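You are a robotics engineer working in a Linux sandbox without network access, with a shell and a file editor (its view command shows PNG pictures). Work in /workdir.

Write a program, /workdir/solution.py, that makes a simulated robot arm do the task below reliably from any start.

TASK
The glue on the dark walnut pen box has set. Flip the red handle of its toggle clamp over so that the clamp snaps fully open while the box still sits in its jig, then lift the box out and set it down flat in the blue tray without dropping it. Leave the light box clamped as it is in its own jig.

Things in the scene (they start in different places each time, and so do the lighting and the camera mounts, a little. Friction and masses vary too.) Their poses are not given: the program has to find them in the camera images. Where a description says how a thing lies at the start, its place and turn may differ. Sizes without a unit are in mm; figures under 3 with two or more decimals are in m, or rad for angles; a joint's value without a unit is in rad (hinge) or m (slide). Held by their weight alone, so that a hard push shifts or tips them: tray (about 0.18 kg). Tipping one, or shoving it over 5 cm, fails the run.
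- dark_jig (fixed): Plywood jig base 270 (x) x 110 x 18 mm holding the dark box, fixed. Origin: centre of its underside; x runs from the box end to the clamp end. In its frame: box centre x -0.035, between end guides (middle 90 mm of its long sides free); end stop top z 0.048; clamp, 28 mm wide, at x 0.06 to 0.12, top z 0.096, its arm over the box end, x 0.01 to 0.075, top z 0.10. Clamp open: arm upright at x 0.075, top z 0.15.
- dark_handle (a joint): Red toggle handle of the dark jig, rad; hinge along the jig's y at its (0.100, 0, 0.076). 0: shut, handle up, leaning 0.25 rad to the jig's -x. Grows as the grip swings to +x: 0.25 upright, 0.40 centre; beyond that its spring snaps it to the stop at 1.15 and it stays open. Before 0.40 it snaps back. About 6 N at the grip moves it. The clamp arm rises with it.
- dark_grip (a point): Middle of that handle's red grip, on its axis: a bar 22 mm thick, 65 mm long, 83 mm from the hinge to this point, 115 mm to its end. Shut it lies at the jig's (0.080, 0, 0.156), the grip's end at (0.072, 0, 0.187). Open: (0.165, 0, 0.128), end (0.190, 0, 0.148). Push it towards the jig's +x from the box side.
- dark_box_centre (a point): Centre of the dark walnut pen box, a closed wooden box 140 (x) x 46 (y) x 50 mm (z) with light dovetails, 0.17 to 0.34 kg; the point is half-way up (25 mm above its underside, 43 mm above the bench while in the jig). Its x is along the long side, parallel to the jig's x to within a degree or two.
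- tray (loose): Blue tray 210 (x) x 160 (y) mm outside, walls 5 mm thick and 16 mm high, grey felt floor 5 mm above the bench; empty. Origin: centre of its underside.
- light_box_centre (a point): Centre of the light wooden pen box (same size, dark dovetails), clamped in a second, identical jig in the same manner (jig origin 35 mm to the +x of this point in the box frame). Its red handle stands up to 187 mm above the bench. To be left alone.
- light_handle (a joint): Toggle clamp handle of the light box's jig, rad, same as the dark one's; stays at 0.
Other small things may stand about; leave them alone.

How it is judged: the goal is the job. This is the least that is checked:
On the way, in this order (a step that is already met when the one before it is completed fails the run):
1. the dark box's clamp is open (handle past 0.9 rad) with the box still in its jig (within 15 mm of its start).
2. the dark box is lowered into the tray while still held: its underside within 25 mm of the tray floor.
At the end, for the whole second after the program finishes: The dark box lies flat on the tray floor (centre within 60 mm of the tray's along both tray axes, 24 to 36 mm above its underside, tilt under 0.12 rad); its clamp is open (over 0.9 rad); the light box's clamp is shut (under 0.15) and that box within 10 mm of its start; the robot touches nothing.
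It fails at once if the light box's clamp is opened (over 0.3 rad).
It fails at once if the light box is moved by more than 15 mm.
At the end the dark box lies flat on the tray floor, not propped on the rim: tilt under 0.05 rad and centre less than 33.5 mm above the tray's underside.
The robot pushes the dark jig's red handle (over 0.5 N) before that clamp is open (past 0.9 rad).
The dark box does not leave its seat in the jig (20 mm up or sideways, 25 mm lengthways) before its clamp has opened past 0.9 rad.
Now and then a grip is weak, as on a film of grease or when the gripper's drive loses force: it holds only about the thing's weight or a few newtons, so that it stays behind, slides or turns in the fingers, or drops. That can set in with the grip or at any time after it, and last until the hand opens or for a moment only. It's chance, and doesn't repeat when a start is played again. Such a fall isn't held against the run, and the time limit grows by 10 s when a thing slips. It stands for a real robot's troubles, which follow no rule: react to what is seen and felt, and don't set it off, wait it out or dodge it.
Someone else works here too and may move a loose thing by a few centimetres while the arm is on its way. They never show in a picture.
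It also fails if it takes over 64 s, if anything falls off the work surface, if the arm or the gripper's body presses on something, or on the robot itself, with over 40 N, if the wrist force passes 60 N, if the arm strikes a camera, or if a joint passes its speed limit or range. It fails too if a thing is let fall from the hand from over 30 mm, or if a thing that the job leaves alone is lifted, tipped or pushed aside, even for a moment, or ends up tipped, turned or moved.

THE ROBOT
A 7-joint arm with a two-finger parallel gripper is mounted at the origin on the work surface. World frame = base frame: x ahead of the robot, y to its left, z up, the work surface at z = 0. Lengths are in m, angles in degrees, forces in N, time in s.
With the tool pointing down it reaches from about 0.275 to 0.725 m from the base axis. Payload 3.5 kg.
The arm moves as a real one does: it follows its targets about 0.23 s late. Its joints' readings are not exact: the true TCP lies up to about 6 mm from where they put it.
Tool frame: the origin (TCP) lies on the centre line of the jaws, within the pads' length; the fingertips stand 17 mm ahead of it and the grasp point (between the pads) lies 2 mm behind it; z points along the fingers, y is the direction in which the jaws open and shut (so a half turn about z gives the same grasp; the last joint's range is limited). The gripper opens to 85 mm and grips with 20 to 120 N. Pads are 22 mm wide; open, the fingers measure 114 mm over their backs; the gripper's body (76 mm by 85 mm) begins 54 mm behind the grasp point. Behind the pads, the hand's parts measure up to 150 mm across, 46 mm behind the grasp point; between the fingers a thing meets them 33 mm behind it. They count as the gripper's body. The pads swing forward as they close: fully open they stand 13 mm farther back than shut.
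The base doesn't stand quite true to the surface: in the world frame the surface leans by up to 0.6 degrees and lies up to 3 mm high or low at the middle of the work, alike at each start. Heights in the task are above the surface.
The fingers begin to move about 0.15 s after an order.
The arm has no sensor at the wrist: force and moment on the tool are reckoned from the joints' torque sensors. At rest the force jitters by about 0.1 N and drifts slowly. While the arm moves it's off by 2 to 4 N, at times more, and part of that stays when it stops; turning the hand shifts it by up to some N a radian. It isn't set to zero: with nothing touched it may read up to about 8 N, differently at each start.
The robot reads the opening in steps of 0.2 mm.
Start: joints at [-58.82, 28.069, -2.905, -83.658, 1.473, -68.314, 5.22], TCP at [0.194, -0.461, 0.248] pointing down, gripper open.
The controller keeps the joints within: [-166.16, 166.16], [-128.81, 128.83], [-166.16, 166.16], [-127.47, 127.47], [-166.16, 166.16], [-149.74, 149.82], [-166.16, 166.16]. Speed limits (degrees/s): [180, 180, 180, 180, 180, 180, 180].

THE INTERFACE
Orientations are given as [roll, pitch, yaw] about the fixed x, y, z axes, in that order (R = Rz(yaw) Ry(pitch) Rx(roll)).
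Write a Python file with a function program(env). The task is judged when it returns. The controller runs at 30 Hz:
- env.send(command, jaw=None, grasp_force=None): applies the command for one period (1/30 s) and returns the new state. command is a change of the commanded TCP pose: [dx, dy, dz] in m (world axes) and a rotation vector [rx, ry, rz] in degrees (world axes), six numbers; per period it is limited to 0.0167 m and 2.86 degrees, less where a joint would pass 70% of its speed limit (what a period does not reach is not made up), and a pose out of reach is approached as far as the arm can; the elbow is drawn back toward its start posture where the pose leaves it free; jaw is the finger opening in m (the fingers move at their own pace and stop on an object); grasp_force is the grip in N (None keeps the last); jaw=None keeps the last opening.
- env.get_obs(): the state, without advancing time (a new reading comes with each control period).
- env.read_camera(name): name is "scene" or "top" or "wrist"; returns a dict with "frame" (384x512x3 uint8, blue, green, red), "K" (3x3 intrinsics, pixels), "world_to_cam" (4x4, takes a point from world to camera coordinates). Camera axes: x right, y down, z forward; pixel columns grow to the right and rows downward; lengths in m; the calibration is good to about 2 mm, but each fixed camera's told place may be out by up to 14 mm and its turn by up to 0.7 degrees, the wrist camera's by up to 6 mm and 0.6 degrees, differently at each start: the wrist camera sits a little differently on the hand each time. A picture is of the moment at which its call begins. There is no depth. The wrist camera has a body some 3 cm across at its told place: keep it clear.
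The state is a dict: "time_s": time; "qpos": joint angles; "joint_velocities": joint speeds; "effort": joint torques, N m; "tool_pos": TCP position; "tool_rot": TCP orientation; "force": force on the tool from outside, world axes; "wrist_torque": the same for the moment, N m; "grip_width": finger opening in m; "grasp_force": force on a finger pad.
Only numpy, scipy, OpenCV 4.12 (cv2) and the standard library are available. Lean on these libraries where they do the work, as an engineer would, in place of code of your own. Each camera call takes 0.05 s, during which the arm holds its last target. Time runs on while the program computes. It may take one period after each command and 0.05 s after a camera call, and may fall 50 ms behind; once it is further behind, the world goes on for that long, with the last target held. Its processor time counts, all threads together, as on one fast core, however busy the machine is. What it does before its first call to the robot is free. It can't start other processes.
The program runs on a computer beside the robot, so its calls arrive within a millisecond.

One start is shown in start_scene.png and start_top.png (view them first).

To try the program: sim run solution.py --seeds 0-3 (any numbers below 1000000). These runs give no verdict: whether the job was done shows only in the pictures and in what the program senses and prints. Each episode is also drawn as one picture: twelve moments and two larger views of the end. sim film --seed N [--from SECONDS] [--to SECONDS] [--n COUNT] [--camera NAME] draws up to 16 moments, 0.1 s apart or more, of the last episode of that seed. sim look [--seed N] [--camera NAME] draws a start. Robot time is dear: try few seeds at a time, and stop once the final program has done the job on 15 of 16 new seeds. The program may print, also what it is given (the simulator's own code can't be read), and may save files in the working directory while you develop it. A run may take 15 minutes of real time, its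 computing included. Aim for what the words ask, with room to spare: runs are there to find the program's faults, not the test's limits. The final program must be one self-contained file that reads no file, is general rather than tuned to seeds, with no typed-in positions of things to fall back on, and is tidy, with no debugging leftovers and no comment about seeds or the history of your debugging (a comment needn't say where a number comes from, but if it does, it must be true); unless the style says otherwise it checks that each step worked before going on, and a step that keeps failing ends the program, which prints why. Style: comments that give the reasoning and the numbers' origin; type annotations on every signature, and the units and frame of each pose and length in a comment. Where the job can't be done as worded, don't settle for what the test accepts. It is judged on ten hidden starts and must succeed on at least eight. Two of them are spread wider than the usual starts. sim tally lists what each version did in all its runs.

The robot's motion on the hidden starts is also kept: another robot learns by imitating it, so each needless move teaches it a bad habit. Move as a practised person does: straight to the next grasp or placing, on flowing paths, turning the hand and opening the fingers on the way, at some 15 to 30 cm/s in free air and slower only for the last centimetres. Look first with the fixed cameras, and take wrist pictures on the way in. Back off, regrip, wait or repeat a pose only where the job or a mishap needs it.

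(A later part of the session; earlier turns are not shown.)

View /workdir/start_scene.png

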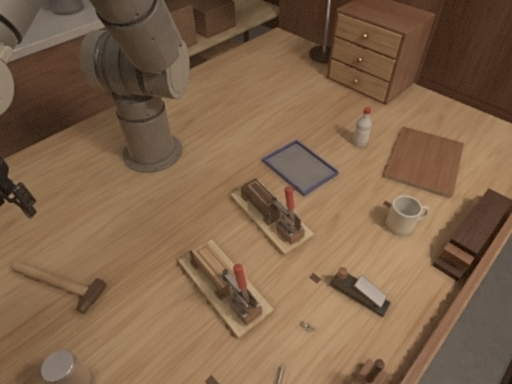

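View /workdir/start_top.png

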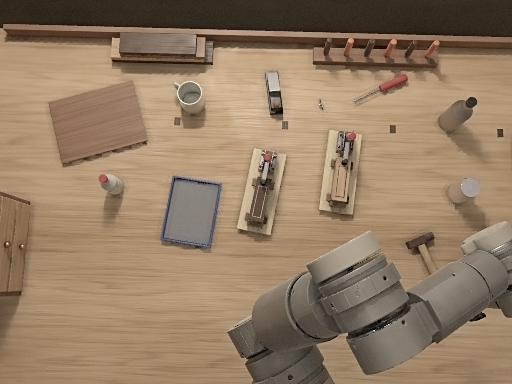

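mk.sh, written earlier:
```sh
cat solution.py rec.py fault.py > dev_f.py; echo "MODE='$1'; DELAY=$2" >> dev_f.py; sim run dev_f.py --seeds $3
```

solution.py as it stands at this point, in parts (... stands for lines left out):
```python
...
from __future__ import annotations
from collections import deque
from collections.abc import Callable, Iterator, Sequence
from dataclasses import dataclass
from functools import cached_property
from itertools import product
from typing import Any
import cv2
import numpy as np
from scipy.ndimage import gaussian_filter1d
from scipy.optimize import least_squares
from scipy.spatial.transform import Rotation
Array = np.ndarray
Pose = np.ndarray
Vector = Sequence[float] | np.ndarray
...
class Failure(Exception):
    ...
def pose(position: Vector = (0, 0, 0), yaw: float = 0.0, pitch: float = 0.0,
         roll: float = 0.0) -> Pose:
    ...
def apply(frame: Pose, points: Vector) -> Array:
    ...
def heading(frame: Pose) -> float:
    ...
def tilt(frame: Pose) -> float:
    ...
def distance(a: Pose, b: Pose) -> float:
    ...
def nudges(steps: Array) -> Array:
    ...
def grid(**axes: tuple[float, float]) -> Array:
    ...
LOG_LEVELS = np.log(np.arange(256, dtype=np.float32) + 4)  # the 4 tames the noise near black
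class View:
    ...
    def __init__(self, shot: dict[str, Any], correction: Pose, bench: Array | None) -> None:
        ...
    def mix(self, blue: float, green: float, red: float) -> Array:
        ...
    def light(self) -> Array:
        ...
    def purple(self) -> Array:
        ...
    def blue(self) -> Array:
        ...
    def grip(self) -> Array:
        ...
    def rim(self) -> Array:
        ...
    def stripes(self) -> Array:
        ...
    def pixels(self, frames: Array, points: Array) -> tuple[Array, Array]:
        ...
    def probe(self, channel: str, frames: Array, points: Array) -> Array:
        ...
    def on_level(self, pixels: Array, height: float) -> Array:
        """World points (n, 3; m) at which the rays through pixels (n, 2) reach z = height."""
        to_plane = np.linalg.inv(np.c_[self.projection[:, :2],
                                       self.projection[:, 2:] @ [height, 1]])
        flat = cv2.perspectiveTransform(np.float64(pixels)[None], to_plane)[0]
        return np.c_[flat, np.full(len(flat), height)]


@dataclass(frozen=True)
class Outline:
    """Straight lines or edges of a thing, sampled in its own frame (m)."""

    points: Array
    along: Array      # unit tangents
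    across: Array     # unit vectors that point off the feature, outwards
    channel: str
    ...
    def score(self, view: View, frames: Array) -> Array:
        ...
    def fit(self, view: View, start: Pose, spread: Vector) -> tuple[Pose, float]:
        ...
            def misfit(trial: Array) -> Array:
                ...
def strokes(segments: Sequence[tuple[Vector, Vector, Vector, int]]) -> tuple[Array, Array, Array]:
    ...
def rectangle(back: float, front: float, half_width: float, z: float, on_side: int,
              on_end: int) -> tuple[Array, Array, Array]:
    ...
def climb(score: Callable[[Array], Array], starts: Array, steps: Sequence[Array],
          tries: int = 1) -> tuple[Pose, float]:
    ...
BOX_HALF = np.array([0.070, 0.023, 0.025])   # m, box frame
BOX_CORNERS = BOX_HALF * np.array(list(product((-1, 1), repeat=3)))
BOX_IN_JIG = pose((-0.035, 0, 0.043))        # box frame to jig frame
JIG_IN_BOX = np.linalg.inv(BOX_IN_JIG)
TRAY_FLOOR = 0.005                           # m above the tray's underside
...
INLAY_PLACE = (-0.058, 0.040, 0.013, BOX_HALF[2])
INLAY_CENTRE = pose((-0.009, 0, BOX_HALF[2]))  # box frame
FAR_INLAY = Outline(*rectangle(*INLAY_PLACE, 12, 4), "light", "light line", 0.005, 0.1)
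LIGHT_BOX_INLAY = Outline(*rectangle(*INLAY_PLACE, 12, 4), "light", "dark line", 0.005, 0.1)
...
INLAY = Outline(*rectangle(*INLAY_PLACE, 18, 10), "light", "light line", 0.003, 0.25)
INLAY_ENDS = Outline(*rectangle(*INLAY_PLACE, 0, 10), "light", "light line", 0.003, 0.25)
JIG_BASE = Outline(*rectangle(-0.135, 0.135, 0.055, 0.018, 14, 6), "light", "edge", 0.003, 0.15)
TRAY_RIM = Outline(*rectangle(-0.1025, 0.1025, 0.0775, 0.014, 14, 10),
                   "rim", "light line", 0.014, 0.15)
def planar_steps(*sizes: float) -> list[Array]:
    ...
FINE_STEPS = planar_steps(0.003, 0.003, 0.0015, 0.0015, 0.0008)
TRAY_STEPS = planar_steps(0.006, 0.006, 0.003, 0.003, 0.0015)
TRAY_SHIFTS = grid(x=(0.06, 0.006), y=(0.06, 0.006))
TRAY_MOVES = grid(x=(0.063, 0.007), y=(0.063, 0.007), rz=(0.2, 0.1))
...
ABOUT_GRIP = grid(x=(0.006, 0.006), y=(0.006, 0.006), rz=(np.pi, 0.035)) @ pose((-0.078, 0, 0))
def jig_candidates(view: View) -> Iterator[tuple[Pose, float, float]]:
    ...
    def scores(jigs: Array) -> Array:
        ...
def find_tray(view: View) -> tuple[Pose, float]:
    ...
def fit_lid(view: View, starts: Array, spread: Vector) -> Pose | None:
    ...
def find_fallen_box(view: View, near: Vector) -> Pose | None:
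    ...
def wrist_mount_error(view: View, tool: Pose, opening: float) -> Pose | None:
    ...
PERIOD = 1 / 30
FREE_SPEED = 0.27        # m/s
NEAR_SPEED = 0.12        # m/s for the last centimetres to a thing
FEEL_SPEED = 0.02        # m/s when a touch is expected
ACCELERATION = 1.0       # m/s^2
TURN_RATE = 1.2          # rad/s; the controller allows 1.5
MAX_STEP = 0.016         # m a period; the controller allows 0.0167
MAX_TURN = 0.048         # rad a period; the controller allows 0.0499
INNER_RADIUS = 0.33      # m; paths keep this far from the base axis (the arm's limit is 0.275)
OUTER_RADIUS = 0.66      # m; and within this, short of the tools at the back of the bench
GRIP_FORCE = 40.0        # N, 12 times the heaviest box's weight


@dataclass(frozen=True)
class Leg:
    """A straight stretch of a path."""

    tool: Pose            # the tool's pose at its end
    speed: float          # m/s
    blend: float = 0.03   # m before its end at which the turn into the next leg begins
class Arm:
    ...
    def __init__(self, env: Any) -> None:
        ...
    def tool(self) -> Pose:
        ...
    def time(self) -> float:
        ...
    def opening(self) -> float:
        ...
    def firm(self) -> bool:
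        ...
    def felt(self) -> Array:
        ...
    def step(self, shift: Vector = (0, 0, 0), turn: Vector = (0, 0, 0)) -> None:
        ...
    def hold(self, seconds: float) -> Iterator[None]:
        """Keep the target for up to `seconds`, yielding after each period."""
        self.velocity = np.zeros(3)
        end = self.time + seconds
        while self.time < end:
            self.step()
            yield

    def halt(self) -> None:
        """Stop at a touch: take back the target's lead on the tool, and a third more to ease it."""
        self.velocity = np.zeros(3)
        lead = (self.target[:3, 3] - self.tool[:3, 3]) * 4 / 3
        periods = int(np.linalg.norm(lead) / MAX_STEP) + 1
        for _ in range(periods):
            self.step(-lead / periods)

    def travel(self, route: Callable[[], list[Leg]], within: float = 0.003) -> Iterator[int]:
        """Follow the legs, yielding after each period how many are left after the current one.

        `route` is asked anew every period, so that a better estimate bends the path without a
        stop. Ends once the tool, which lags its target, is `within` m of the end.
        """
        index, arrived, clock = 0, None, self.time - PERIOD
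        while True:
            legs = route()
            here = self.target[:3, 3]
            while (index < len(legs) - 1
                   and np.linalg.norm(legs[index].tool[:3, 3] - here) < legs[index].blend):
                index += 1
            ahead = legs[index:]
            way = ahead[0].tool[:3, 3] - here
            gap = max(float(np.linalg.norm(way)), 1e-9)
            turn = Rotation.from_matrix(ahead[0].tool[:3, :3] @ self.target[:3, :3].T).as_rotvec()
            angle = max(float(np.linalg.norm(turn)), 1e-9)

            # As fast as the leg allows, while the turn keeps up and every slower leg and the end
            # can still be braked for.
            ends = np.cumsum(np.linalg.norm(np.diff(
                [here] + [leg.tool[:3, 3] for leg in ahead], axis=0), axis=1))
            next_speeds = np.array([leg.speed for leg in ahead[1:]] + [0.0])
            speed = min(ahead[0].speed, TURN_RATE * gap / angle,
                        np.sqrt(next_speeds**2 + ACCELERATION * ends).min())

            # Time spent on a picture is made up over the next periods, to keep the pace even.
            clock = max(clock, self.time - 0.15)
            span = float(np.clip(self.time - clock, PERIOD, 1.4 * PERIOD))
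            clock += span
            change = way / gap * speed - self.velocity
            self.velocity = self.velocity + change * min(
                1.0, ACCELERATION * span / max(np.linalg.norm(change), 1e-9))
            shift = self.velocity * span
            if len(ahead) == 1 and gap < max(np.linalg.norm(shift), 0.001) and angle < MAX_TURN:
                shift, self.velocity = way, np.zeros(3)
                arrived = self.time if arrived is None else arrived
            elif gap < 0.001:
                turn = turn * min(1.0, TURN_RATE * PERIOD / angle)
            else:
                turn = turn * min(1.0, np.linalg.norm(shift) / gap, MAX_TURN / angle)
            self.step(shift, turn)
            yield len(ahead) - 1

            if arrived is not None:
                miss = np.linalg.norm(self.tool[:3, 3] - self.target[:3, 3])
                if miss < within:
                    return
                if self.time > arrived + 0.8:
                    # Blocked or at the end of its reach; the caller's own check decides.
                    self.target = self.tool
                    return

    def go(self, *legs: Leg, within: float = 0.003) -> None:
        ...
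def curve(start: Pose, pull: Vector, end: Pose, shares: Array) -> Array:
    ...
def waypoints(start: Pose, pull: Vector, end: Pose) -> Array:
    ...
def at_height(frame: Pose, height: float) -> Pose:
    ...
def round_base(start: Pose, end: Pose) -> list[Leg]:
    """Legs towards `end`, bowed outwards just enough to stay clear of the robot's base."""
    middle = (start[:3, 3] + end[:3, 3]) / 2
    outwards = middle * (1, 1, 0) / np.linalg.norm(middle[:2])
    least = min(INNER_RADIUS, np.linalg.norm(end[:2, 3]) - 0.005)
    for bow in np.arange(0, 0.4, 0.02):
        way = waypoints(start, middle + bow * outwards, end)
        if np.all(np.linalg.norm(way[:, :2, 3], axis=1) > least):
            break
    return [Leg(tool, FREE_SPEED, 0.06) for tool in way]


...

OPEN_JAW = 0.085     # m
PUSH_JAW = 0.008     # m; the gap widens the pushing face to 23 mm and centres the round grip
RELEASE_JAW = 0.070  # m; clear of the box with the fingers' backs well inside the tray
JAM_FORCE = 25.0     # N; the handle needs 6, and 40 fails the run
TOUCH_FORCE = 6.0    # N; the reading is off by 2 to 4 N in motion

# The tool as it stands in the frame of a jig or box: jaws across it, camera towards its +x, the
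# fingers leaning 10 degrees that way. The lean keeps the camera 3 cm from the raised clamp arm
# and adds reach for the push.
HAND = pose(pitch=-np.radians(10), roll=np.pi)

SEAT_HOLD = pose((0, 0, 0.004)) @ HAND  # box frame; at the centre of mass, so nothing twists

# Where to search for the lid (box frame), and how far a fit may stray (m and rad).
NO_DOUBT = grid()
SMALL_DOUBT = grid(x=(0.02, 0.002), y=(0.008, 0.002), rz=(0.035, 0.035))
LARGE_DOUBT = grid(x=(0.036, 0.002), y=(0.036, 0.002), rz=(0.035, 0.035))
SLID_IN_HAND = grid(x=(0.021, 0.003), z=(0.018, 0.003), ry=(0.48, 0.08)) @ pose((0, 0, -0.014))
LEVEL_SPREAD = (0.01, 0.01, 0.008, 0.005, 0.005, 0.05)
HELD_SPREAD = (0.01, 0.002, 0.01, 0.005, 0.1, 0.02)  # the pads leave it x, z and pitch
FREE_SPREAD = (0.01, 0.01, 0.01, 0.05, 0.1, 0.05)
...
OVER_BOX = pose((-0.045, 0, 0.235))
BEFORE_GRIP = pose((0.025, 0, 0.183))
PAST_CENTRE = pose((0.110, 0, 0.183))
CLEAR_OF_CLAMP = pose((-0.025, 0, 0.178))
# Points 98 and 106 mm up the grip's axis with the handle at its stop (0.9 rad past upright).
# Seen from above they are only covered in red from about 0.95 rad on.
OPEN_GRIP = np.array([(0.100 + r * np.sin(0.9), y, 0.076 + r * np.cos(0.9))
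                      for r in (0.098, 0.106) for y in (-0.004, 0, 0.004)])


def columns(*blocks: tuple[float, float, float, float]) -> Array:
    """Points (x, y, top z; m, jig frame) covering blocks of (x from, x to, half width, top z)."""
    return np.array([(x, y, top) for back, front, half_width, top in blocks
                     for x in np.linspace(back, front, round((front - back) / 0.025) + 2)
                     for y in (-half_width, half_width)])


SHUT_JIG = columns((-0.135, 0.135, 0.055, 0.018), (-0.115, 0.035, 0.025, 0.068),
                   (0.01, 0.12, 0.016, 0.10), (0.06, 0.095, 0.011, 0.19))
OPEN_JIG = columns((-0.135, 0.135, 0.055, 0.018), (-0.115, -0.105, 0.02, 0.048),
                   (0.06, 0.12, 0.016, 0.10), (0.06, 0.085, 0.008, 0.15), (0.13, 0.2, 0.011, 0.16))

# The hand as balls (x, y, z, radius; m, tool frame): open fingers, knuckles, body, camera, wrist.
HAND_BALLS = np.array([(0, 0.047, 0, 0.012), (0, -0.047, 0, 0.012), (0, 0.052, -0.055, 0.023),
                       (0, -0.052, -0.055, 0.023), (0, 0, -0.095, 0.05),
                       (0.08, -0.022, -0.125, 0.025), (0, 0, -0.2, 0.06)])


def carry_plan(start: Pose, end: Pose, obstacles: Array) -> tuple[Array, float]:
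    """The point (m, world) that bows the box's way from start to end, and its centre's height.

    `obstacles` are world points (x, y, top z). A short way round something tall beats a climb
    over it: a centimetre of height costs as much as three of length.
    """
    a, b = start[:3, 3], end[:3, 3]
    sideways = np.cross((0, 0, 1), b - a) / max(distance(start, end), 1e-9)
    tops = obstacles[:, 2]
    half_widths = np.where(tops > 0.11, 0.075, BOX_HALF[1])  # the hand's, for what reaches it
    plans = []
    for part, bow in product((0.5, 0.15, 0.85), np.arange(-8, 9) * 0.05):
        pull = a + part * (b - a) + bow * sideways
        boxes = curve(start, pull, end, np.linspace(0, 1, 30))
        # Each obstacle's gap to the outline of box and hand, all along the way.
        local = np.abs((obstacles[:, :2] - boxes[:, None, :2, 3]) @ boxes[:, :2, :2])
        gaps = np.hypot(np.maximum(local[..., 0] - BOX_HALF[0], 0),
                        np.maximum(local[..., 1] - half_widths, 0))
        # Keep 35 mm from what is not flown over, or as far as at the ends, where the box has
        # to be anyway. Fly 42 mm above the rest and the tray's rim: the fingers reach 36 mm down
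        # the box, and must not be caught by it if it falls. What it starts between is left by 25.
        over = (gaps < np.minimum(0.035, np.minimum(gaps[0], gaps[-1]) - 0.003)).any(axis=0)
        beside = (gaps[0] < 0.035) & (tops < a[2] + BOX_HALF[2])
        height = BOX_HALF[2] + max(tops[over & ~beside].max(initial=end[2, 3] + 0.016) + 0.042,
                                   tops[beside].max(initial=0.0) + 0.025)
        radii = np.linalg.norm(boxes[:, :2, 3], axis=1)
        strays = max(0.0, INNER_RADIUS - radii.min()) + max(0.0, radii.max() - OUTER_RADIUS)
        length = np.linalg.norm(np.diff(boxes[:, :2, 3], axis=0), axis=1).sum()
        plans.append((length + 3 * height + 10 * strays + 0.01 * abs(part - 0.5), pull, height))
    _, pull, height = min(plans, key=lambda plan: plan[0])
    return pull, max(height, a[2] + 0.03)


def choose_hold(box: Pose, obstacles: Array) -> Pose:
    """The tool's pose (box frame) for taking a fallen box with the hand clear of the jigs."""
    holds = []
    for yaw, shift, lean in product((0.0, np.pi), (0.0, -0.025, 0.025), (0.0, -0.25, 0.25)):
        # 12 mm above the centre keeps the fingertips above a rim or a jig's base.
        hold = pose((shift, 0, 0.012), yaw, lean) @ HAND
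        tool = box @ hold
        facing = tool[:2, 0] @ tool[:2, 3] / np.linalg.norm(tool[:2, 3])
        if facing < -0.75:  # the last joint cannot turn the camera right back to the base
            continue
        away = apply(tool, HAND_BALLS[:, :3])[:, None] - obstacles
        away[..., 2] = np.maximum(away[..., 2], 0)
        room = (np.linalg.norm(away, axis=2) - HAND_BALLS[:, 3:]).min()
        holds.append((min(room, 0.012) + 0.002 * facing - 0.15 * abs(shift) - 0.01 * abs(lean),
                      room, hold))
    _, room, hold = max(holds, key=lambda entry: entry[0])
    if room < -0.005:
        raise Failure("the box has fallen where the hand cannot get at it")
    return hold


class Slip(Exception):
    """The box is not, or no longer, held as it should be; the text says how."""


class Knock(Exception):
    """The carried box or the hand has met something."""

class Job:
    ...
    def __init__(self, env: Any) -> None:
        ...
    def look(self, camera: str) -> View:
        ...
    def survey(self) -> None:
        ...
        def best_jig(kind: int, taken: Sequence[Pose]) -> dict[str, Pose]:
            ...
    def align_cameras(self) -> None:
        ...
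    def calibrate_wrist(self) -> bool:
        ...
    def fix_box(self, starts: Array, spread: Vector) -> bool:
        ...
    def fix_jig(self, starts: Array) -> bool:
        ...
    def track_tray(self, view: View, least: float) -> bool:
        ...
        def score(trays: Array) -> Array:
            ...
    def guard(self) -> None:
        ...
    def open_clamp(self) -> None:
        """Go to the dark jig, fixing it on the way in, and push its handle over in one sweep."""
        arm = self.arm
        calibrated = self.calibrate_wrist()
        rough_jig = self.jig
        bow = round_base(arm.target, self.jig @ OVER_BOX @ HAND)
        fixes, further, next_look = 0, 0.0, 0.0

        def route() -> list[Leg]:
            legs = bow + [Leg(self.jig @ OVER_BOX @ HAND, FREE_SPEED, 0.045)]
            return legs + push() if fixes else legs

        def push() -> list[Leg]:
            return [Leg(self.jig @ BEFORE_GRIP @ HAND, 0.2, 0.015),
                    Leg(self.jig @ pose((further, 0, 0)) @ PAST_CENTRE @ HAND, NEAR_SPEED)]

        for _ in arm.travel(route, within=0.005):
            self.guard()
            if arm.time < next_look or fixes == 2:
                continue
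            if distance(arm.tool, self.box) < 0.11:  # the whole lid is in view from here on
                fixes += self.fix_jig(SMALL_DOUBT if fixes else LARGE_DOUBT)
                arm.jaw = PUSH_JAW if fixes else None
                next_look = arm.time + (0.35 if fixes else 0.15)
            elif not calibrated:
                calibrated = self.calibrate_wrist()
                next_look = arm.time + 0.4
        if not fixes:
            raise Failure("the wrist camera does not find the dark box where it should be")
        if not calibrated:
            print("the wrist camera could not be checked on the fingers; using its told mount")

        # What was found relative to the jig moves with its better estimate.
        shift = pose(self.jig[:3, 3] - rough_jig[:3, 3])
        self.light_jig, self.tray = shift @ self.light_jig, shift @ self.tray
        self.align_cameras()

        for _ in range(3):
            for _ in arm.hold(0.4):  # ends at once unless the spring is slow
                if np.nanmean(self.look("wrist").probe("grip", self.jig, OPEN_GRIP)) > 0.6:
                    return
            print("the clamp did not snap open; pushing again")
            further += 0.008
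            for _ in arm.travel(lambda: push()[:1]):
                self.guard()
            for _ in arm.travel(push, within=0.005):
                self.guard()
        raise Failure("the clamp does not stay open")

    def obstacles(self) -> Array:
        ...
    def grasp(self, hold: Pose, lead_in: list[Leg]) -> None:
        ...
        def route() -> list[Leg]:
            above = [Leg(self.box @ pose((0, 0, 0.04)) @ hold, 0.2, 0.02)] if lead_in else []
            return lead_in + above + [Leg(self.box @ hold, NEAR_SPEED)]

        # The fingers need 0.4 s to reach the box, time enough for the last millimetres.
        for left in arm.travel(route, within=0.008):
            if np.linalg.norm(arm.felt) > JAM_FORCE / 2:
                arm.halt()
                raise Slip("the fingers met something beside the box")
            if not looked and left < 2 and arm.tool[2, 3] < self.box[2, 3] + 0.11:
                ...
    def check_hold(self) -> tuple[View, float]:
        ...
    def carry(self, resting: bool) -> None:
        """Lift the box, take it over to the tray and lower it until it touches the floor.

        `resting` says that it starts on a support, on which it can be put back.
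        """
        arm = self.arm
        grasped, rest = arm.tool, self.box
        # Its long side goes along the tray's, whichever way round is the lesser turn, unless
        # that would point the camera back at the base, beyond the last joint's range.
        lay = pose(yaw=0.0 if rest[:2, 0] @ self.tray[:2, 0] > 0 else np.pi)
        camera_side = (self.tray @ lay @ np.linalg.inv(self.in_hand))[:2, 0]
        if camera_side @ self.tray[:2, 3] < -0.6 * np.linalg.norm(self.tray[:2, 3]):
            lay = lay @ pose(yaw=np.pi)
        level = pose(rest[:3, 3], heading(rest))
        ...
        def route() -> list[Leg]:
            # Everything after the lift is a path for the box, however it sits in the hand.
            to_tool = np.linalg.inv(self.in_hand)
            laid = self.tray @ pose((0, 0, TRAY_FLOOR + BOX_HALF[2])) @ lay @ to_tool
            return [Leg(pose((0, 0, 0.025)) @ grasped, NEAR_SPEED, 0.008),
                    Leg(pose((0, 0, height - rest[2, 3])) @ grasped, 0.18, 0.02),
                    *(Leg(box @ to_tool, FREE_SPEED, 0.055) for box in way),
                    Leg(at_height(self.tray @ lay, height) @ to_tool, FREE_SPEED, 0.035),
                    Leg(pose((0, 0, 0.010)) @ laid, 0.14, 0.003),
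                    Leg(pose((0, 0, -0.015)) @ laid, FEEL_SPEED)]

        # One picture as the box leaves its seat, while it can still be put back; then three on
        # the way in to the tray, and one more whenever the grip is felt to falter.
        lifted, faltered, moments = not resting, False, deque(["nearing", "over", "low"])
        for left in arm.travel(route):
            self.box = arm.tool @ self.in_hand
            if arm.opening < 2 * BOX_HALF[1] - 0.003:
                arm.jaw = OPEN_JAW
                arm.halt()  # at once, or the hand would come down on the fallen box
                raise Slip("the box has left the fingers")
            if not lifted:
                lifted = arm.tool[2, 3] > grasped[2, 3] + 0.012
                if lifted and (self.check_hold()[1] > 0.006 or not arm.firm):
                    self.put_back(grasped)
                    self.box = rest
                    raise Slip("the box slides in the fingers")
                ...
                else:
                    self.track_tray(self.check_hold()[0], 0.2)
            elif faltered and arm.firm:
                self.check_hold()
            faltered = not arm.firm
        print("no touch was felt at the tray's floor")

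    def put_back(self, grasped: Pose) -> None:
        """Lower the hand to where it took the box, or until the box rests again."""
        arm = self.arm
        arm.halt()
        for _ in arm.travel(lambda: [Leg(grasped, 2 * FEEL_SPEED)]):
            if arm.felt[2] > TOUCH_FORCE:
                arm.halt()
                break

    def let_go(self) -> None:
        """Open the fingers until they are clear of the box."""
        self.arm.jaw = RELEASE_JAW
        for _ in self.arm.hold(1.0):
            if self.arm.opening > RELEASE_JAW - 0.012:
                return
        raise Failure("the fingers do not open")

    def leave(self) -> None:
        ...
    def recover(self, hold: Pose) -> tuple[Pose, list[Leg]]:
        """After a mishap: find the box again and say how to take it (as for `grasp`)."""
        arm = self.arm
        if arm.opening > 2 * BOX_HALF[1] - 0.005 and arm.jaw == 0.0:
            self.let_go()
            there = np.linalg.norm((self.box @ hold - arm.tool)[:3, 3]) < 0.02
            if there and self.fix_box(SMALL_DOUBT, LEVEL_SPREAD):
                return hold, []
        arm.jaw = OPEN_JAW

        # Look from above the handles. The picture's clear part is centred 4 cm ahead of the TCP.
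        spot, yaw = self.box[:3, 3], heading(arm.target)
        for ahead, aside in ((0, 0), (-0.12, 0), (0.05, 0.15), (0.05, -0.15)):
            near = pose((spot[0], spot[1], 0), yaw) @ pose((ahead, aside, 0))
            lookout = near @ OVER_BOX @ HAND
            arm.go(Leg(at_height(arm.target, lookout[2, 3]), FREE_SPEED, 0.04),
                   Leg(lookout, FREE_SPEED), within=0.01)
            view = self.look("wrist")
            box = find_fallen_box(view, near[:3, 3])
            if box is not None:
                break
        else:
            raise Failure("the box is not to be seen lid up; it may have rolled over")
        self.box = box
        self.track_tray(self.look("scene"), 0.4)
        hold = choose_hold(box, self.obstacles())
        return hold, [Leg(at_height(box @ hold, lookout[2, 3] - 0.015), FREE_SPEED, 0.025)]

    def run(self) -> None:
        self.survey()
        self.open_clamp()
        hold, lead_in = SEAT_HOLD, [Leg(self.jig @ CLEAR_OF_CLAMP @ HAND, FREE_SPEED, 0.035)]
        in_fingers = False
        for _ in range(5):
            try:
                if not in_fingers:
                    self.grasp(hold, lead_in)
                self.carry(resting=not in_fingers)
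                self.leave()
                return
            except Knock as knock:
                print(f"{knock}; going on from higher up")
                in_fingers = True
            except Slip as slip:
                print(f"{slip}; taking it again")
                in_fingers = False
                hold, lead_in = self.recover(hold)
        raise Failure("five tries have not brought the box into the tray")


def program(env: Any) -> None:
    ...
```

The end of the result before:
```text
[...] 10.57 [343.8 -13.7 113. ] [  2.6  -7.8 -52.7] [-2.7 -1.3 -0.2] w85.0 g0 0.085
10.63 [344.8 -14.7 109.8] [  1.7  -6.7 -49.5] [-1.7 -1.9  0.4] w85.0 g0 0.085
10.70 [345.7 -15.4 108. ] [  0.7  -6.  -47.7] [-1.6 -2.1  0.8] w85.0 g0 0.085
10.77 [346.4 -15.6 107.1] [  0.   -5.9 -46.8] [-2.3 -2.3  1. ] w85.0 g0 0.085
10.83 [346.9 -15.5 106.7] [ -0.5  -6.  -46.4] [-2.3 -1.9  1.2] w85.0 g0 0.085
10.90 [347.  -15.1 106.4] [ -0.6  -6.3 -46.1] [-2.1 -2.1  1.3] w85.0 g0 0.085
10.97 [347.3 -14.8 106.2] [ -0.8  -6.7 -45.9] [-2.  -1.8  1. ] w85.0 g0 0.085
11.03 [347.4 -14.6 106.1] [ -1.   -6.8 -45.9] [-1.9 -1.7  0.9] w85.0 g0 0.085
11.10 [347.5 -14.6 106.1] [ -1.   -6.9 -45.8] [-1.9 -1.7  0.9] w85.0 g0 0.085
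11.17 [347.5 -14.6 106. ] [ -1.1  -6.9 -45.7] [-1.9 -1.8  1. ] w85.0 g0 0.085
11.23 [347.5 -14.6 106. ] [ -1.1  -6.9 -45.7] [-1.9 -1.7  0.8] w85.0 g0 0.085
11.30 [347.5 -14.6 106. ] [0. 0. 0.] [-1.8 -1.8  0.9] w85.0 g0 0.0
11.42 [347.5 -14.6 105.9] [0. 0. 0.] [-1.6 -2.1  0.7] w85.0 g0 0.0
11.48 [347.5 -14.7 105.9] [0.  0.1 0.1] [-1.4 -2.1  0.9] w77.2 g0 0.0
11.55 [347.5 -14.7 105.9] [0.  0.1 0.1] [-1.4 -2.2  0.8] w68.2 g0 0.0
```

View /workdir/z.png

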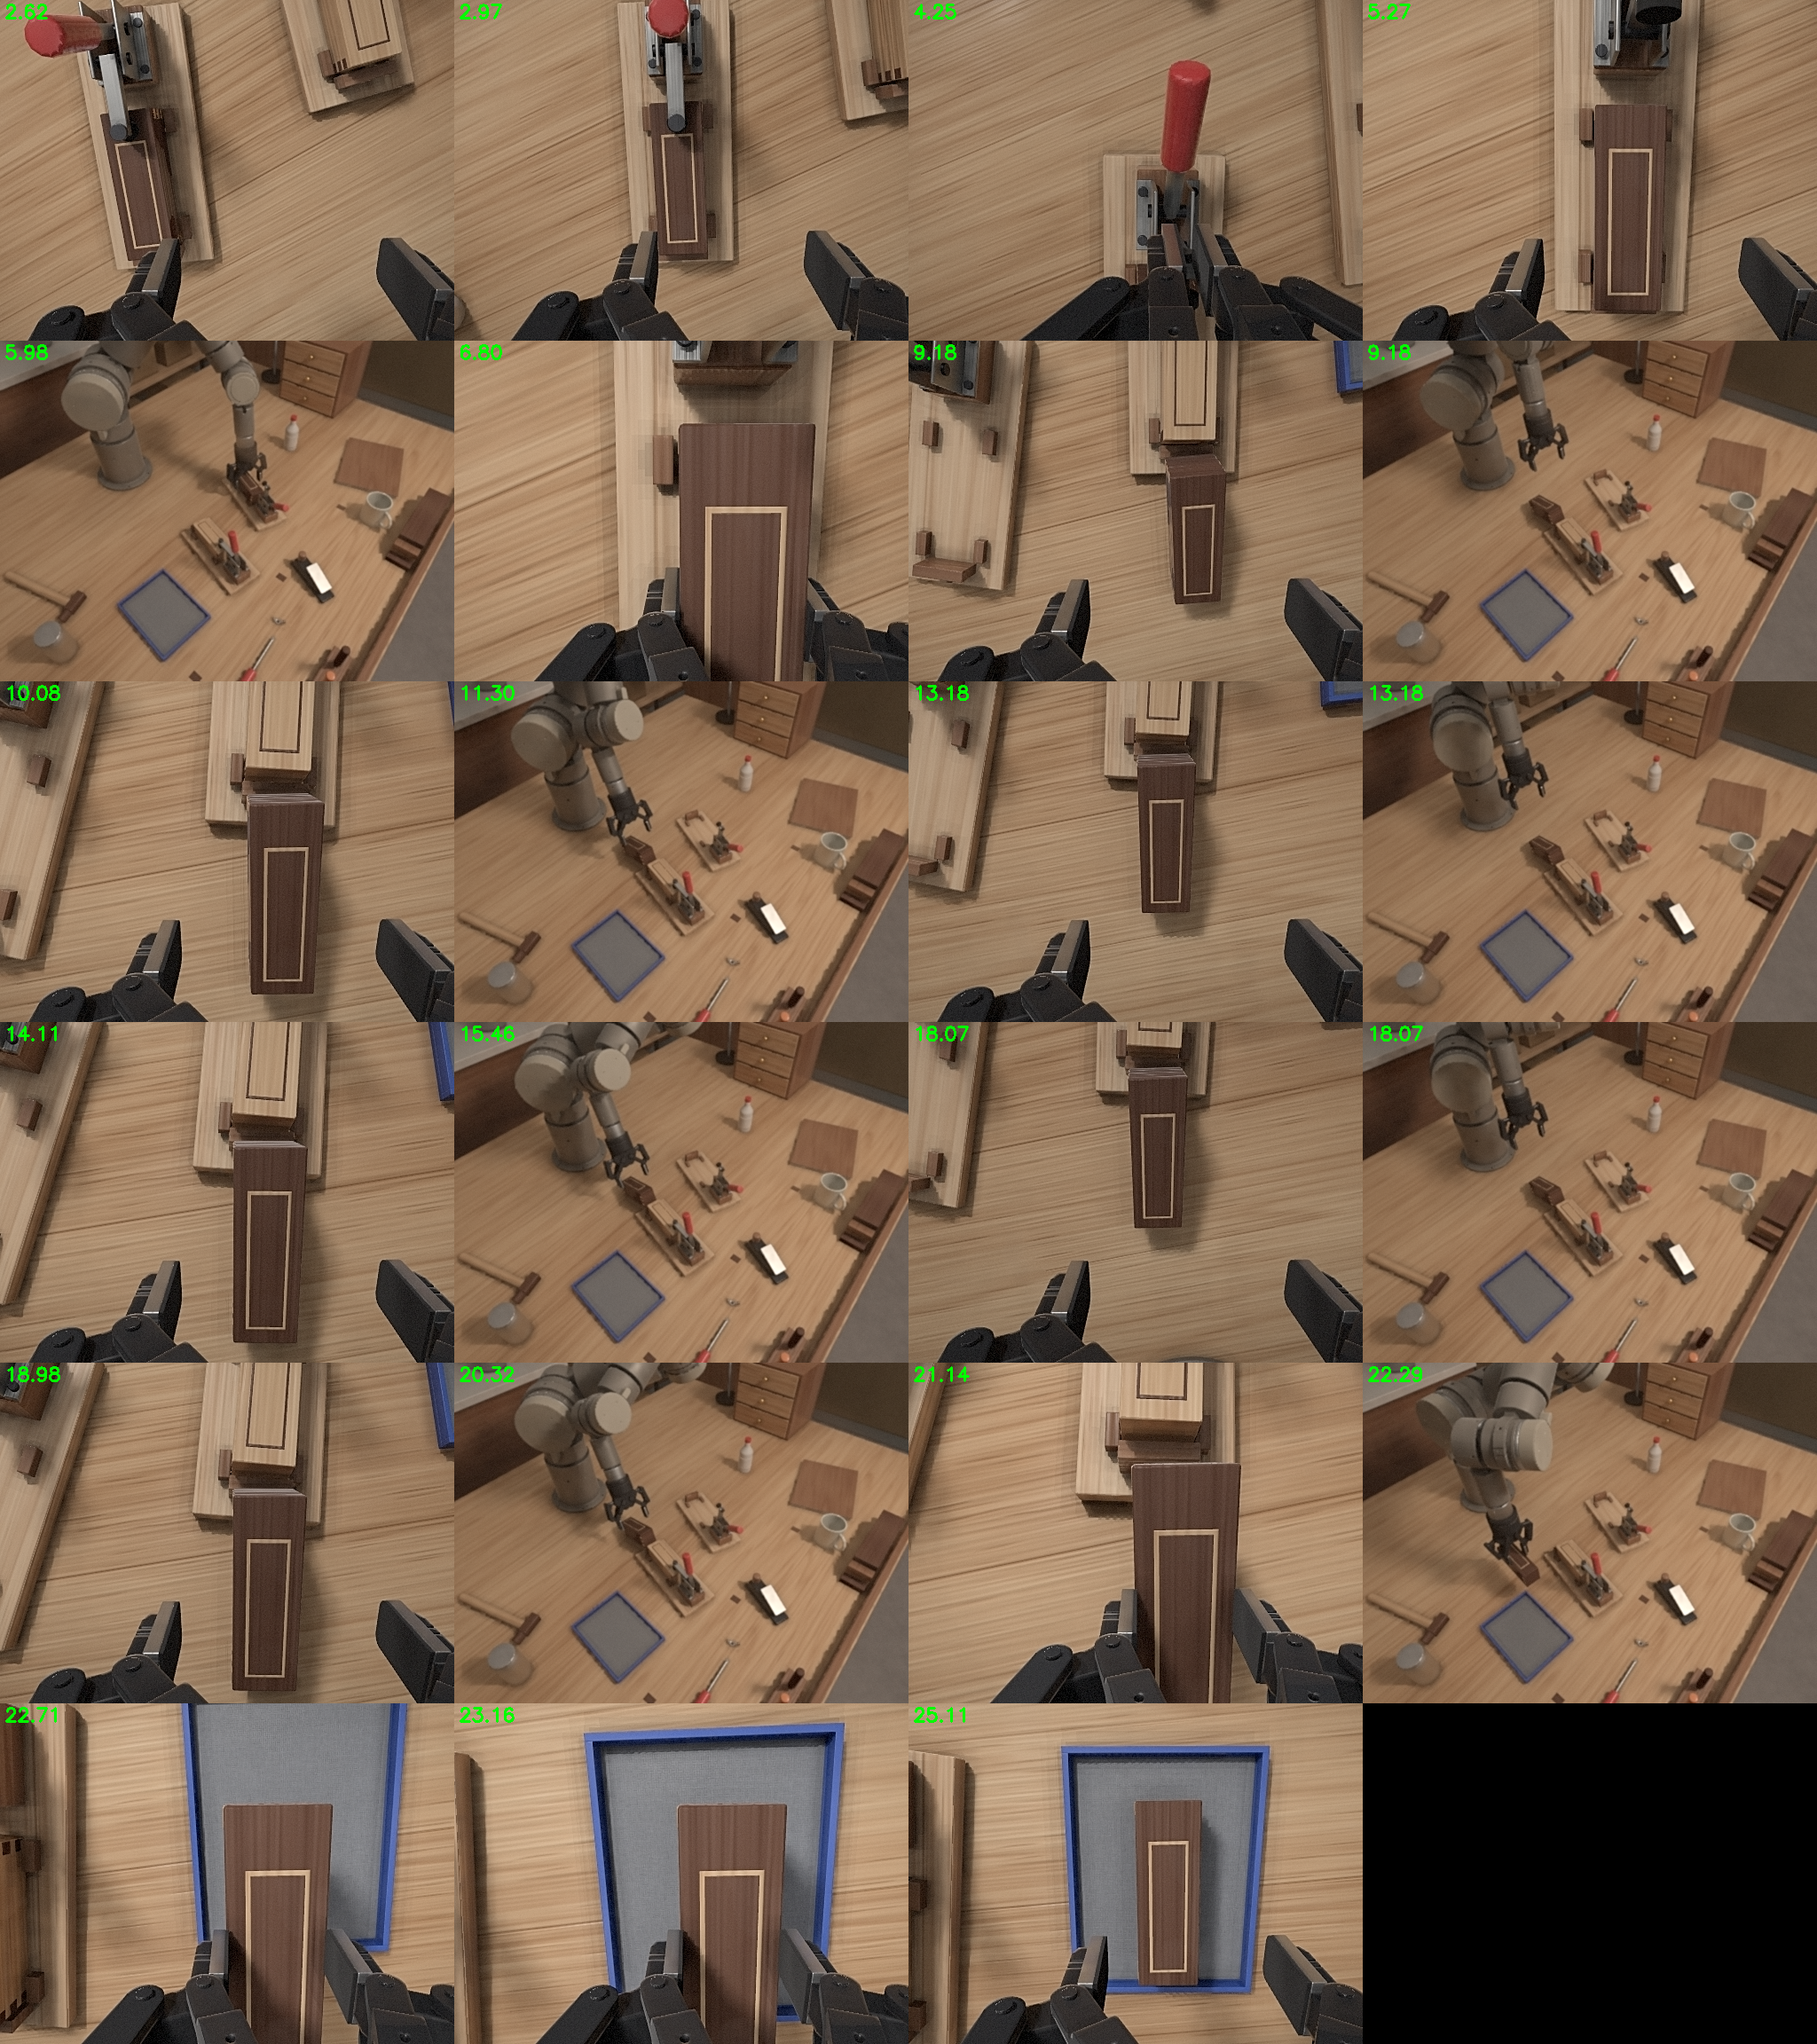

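```bash
cd /workdir; cat > t11.py <<'E'
import pickle,glob,numpy as np
from scipy.spatial.transform import Rotation as R
from scipy.optimize import least_squares
np.set_printoptions(precision=4,suppress=True,linewidth=170)
O=[o for f in glob.glob('data/r_*') for _,o,_ in pickle.load(open(f,'rb'))['log'][::5]]
Q=np.radians([o['qpos'] for o in O]); P=np.array([o['tool_pos'] for o in O]); Rt=R.from_euler('xyz',[o['tool_rot'] for o in O],True).as_matrix()
import itertools
best=[]
for sg in itertools.product((1,-1),repeat=7):
    M=np.eye(3); Ms=[np.tile(np.eye(3),(len(Q),1,1))]
    for i,a in enumerate('zyzyzyz'): Ms.append(Ms[-1]@R.from_euler(a,sg[i]*Q[:,i]).as_matrix())
    best.append((np.abs(Ms[-1][:,:,2]-Rt[:,:,2]).max(),sg,Ms))
e,sg,Ms=min(best,key=lambda b:b[0]); print(e,sg)
A=np.concatenate([Ms[0][:,:,2:],Ms[1][:,:,:2],Ms[2][:,:,::2],Ms[3][:,:,:2],Ms[4][:,:,::2],Ms[5][:,:,:2],Ms[6][:,:,::2]],2).reshape(-1,13)
x=np.linalg.lstsq(A,P.ravel(),rcond=None)[0]; print(x,np.abs(A@x-P.ravel()).max())
print(np.degrees(Q.min(0)),np.degrees(Q.max(0)))
for f in sorted(glob.glob('data/r_*')):
    q=np.array([o['qpos'] for _,o,_ in pickle.load(open(f,'rb'))['log']]); print(f,q.min(0).round(),q.max(0).round())
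E
python3 t11.py
```

```text
9.992007221626409e-16 (1, 1, 1, -1, 1, -1, 1)
[ 0.3447  0.      0.1194 -0.      0.4167  0.     -0.0993 -0.      0.3311  0.     -0.0761 -0.      0.3441] 9.43689570931383e-16
[ -58.8164    0.0965  -84.8701 -127.2428  -19.3851  -68.3285  -88.0455] [ 67.6021  69.248   17.7355 -57.4452 113.8424 -11.2929  86.2851]
data/r_352_366.pkl [ -59.    0.   -7. -123.  -19.  -68.    5.] [ 68.  43.  18. -84.   2. -29.  86.]
data/r_370_364.pkl [ -59.    1.   -6. -123.  -19.  -68.    5.] [ 58.  40.  18. -78.   2. -51.  84.]
data/r_461_-327.pkl [ -59.   22.  -19. -121.   -8.  -68.    5.] [ 60.  47.   8. -68.   8. -23.  54.]
data/r_467_-90.pkl [ -59.   10.   -7. -117.   -4.  -68.  -31.] [ -1.  45.   8. -84.  11. -17.   5.]
data/r_476_193.pkl [ -59.    2.  -85. -127.  -17.  -68.  -88.] [ 62.  69.  13. -57. 114. -11.  72.]
data/r_485_-273.pkl [ -59.   20.  -20. -124.   -8.  -68.   -1.] [ 41.  58.   9. -65.   8. -24.  33.]
data/r_503_-304.pkl [-59.  23. -10. -98. -10. -68.  -2.] [ 17.  50.  11. -63.   3. -28.  47.]
data/r_523_68.pkl [ -59.   10.   -6. -110.   -5.  -68.  -45.] [  8.  52.  16. -81.  11. -28.   5.]
data/r_597_153.pkl [ -59.   12.  -17. -126.  -18.  -68.  -28.] [ 30.  51.  12. -61.   7. -22.  74.]
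```

```bash
cd /workdir; python3 - <<'E'
s=open('solution.py').read()
def rep(a,b,n=1):
    global s
    assert a in s,a
    s=s.replace(a,b) if n==0 else s.replace(a,b,n)
def cut(a,b,new):
    global s
    i=s.index(a); j=s.index(b,i) if b else len(s); s=s[:i]+new+s[j:]
cut("INNER_RADIUS = ","GRIP_FORCE = ","")
rep('''@dataclass(frozen=True)
class Leg:''','''def overreach(tools: Array) -> float:
    """How far (m) the worst of these tool poses lies outside the arm's easy reach.

    Fitting the links to the robot's joint and tool readings puts the shoulder 0.345 m up and the
    wrist 0.344 m behind the TCP. They are 0.344 m apart at the elbow's limit and 0.75 m with the
    arm straight; the bounds used here leave a margin.
    """
    wrists = tools[..., :3, 3] - 0.344 * tools[..., :3, 2]
    spans = np.linalg.norm(wrists - (0, 0, 0.345), axis=-1)
    return float(np.max(np.maximum(0.355 - spans, spans - 0.72), initial=0.0))


@dataclass(frozen=True)
class Leg:''')
cut("    def halt(self)","    def travel",'''    def halt(self, keep: Vector | float = -1 / 3) -> None:
        """Stop, leaving the target the share `keep` of its lead on the tool (by world axis).

        The default draws it back a little behind the tool, which eases a touch.
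        """
        self.velocity = np.zeros(3)
        back = (self.target[:3, 3] - self.tool[:3, 3]) * (np.asarray(keep) - 1)
        periods = int(np.linalg.norm(back) / MAX_STEP) + 1
        for _ in range(periods):
            self.step(back / periods)

''')
rep("index, arrived, clock = 0, None, self.time - PERIOD","index, arrived, stalled, clock = 0, None, False, self.time - PERIOD")
cut("                    # Blocked or at the end","    def go(",'''                    # What the controller could not follow is lost to it; start again from here.
                    if stalled:
                        raise Failure("the arm cannot get to where it has to be")
                    self.target, arrived, stalled = self.tool, None, True

''')
cut("    least = min(INNER","    return [Leg(tool",'''    for bow in np.arange(0, 0.4, 0.02):
        way = waypoints(start, middle + bow * outwards, end)
        if overreach(way) <= overreach(end):
            break
''')
rep('bowed outwards just enough to stay clear of the robot\'s base','bowed outwards just enough to stay within reach')
cut("# The tool as it stands","# Where to search for the lid",'''GRASP_POINT = pose((0, 0, 0.004))  # box frame; at the centre of mass, so that nothing twists

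''')
rep('''def columns(''','''def hand(lean: float) -> Pose:
    """The tool's turn in the frame of a jig or box: pointing down, jaws across it, camera on its
    +x side, and the fingers leaning `lean` rad that way."""
    return pose(pitch=-lean, roll=np.pi)


def easy_hand(places: Sequence[Pose], liked: float) -> Pose:
    """The `hand` with the lean (rad) nearest to `liked` that has all these places in reach."""
    return hand(min(np.arange(-0.06, 0.35, 0.02), key=lambda lean: (
        overreach(np.array(places) @ hand(lean)) + 0.01 * abs(lean - liked))))


def columns(''')
rep('''def carry_plan(start: Pose, end: Pose, obstacles: Array) -> tuple[Array, float]:''','''def carry_plan(start: Pose, end: Pose, hold: Pose, obstacles: Array) -> tuple[Array, float]:''')
rep('''    `obstacles` are world points (x, y, top z). A short way round something tall beats a climb
    over it: a centimetre of height costs as much as three of length.''','''    `hold` is the tool's pose in the box frame and `obstacles` are world points (x, y, top z). A
    short way round something tall beats a climb over it: a centimetre of height costs as much as
    three of length.''')
cut("        radii = np","        length =",'''        boxes[:, 2, 3] = height
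        # Beyond 0.68 m from the base stand the tools at the back of the bench.
        strays = overreach(boxes @ hold) + max(np.hypot(*boxes[:, :2, 3].T).max() - 0.68, 0.0)
''')
rep("3 * height + 10 * strays","3 * height + 30 * strays")
cut("def choose_hold","class Slip",'''def choose_hold(box: Pose, tray: Pose, obstacles: Array) -> Pose:
    """The tool's pose (box frame) for taking a fallen box: in reach and clear of the jigs."""
    holds = []
    for yaw, shift, lean in product((0.0, np.pi), (0.0, -0.025, 0.025), np.arange(-3, 4) * 0.11):
        # 12 mm above the centre keeps the fingertips above a rim or a jig's base.
        hold = pose((shift, 0, 0.012), yaw) @ hand(lean)
        tool = box @ hold
        if facing(tool) < LEAST_FACING:
            continue
        away = apply(tool, HAND_BALLS[:, :3])[:, None] - obstacles
        away[..., 2] = np.maximum(away[..., 2], 0)
        room = (np.linalg.norm(away, axis=2) - HAND_BALLS[:, 3:]).min()
        laid = tray @ LAID_IN_TRAY @ lay_in_tray(box, tray, hold) @ hold
        merit = (min(room, 0.012) - overreach(np.array([tool, laid])) + 0.002 * facing(tool)
                 - 0.15 * abs(shift) - 0.01 * abs(lean))
        holds.append((merit, room, hold))
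    _, room, hold = max(holds, key=lambda entry: entry[0])
    if room < -0.005:
        raise Failure("the box has fallen where the hand cannot get at it")
    return hold


''')
rep('''def carry_plan(''','''def facing(tool: Pose) -> float:
    """Cosine of the angle between the tool's camera side and the way out from the base."""
    return float(np.cos(heading(tool) - np.arctan2(tool[1, 3], tool[0, 3])))


def lay_in_tray(box: Pose, tray: Pose, hold: Pose) -> Pose:
    """The box's turn in the tray: along it, by the lesser turn that the last joint allows."""
    lay = pose(yaw=0.0 if box[:2, 0] @ tray[:2, 0] > 0 else np.pi)
    return lay if facing(tray @ lay @ hold) > LEAST_FACING else lay @ pose(yaw=np.pi)


def carry_plan(''')
rep('''GRASP_POINT = ''','''LEAST_FACING = -0.6  # the last joint turns the camera up to about 130 degrees from outwards

LAID_IN_TRAY = pose((0, 0, TRAY_FLOOR + BOX_HALF[2]))  # the box's centre, tray frame
GRASP_POINT = ''')
rep('''        bow = round_base(arm.target, self.jig @ OVER_BOX @ HAND)
''','''        # A lean of 10 degrees lets the wrist camera see ahead.
        turn = easy_hand([self.jig @ OVER_BOX, self.jig @ PAST_CENTRE], 0.18)
        bow = round_base(arm.target, self.jig @ OVER_BOX @ turn)
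''')
rep("self.jig @ OVER_BOX @ HAND, FREE","self.jig @ OVER_BOX @ turn, FREE"); rep("BEFORE_GRIP @ HAND","BEFORE_GRIP @ turn"); rep("PAST_CENTRE @ HAND","PAST_CENTRE @ turn")
cut("        # Its long side goes along","        way = [",'''        hold = np.linalg.inv(self.in_hand)
        lay = lay_in_tray(rest, self.tray, hold)
        level = pose(rest[:3, 3], heading(rest))
        pull, height = carry_plan(level, self.tray @ lay, hold, self.obstacles())
''')
rep("self.tray @ pose((0, 0, TRAY_FLOOR + BOX_HALF[2])) @ lay","self.tray @ LAID_IN_TRAY @ lay")
rep('''                arm.halt()  # at once, or the hand would come down on the fallen box
''','''                if left < 3:  # or the hand would come down on the fallen box
                    arm.halt(keep=(1, 1, -1 / 3))
''')
rep("self.put_back(grasped)\n                    self.box = rest\n","self.put_back(rest)\n")
cut("    def put_back","    def let_go",'''    def put_back(self, rest: Pose) -> None:
        """Break off the lift, and lower the box to where it rested if it has come up at all."""
        arm = self.arm

        def held() -> bool:
            return arm.opening > 2 * BOX_HALF[1] - 0.003

        # No turning back yet: the fingers may be off the box by the time the arm stands.
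        arm.halt(keep=0.5)
        for _ in arm.hold(0.2):
            pass
        self.check_hold()
        risen = (self.pictured @ self.in_hand)[2, 3] - rest[2, 3]
        if held() and risen > 0.004 and self.in_hand[2, 3] < 0.032:  # not by the very fingertips
            down = [Leg(pose((0, 0, -risen)) @ arm.tool, 2 * FEEL_SPEED)]
            for _ in arm.travel(lambda: down):
                if arm.felt[2] > TOUCH_FORCE or not held():
                    arm.halt()
                    break
        self.box = rest

''')
rep('''        if arm.opening > 2 * BOX_HALF[1] - 0.005 and arm.jaw == 0.0:
            self.let_go()
            there = np.linalg.norm((self.box @ hold - arm.tool)[:3, 3]) < 0.02
            if there and self.fix_box(SMALL_DOUBT, LEVEL_SPREAD):
                return hold, []
''','''        if arm.jaw == 0.0:  # the trouble came with the grip, and the box should still be there
            self.let_go()
            if self.fix_box(SMALL_DOUBT, LEVEL_SPREAD) and distance(self.box @ hold, arm.tool) < 0.015:
                return hold, []
''')
rep("lookout = near @ OVER_BOX @ HAND","lookout = near @ OVER_BOX @ easy_hand([near @ OVER_BOX], 0.1)")
rep("choose_hold(box, self.obstacles())","choose_hold(box, self.tray, self.obstacles())")
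rep('''        hold, lead_in = SEAT_HOLD, [Leg(self.jig @ CLEAR_OF_CLAMP @ HAND, FREE_SPEED, 0.035)]
''','''        # A lean of 6 degrees keeps the wrist camera 2 cm from the raised clamp arm.
        laid = self.tray @ LAID_IN_TRAY @ lay_in_tray(self.box, self.tray, hand(0.0))
        turn = easy_hand([self.box @ GRASP_POINT, laid @ GRASP_POINT], 0.1)
        hold = GRASP_POINT @ turn
        lead_in = [Leg(self.jig @ CLEAR_OF_CLAMP @ turn, FREE_SPEED, 0.035)]
''')
rep("arm.tool[2, 3] < self.box[2, 3] + 0.11","arm.tool[2, 3] < self.box[2, 3] + 0.10")
open('solution.py','w').write(s)
E
grep -n "HAND\b\|INNER\|OUTER" solution.py; sh mk.sh stay 0 8; sh mk.sh drop 2.2 9-10
```

```text
599:SLID_IN_HAND = grid(x=(0.021, 0.003), z=(0.018, 0.003), ry=(0.48, 0.08)) @ pose((0, 0, -0.014))
937:        starts = NO_DOUBT if INLAY.score(view, expected)[0] > 0.4 else SLID_IN_HAND
seed 8: ran (16.98 s)
  peaks (forces smoothed over 0.04 s; joint_speed as a share of its limit): {'wrist_N': 23.31, 'joint_speed': 0.24}; upsets: ['tray was moved 16 mm at 12.7 s']
  printed:
      box t=2.85 True [-7.8 12.6  3.3] -0.6
      box t=3.20 True [-0.6  0.1 -0.4] -0.3
      box t=5.67 True [-0.5 -1.2 -0.4] -0.1
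      tray t=6.32 True [0. 0. 0.] 0.0 sc 0.90
      hold t=7.10 slid 12.0 [ 1.7 -1.  15.7] tilt 1.0 gf 0
      hold t=7.45 slid 21.4 [-1.5  0.1 36.8] tilt 1.3 gf 0
    the box slides in the fingers; taking it again
      let go t=7.45 z above expected 14.7
      box t=7.73 True [ 0.1 -0.1  1.8] -0.0
      tray t=8.25 True [0. 0. 0.] 0.0 sc 0.89
      hold t=8.97 slid 0.5 [ 0.9 -0.2  4.9] tilt 0.3 gf 42
      tray t=11.85 True [0. 0. 0.] 0.0 sc 0.90
      hold t=12.27 slid 0.6 [ 1.1 -0.2  4.8] tilt 0.3 gf 42
      tray t=12.27 True [  1. -10.   0.] -2.1 sc 0.54
      hold t=13.58 slid 1.1 [ 0.6 -0.2  4.9] tilt 0.4 gf 42
      tray t=13.58 True [10. 11.  0.] 0.0 sc 0.47
      let go t=14.53 z above expected 1.5
      tray t=15.63 True [ 3. -0.  0.] 0.7 sc 0.91
    done: the clamp is open and the dark box lies in the tray
    data/r_491_280.pkl yaw 2 jigz 2.9 tray [ 0.585 -0.311]
      final [ 1.7  2.  32.2] yaw 179.5 tilt 1.9
seed 8 drawn, picture: /workdir/pics/film_26_8.png
1 run
seed 9: ran (15.19 s, 0.07 s of it while the program computed)
  peaks (forces smoothed over 0.04 s; joint_speed as a share of its limit): {'wrist_N': 9.71, 'joint_speed': 0.3}
  printed:
      box t=3.02 True [2.2 1.  4.4] 0.5
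      box t=3.38 True [-0.3 -0.3 -1.5] -0.3
      box t=5.74 True [-2.  -0.8 -1.2] -0.1
      tray t=6.42 True [ 7. 14.  0.] 0.7 sc 0.88
      hold t=7.24 slid 4.4 [ 1.3 -0.1  2.5] tilt 1.3 gf 42
      injected drop at 8.7917
    the box has left the fingers; taking it again
    stopped: the box is not to be seen lid up; it may have rolled over
    data/r_494_309.pkl yaw 19 jigz 2.8 tray [ 0.61  -0.302]
      final [ 302.  -334.6  170.5] yaw -164.2 tilt 0.3
seed 10: ran (15.17 s, 0.42 s of it while the program computed)
  peaks (forces smoothed over 0.04 s; joint_speed as a share of its limit): {'wrist_N': 11.01, 'joint_speed': 0.26}
  printed:
      box t=2.84 True [ 4.7 -9.   3.7] 1.0
      box t=3.19 True [-0.5 -0.2 -1.1] -0.2
      box t=5.56 True [-0.1 -1.1 -0.3] -0.0
      tray t=6.24 True [0. 0. 0.] 0.7 sc 0.89
      hold t=7.06 slid 1.6 [0.9 0.2 4.1] tilt 0.3 gf 42
      injected drop at 8.6083
    the box has left the fingers; taking it again
    stopped: the box is not to be seen lid up; it may have rolled over
    data/r_445_250.pkl yaw -3 jigz 2.6 tray [ 0.556 -0.329]
      final [ 153.9 -272.3  138.4] yaw -179.8 tilt 0.3
seed 9 drawn, picture: /workdir/pics/film_28_9.png
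seed 10 drawn, picture: /workdir/pics/film_28_10.png
2 run
```

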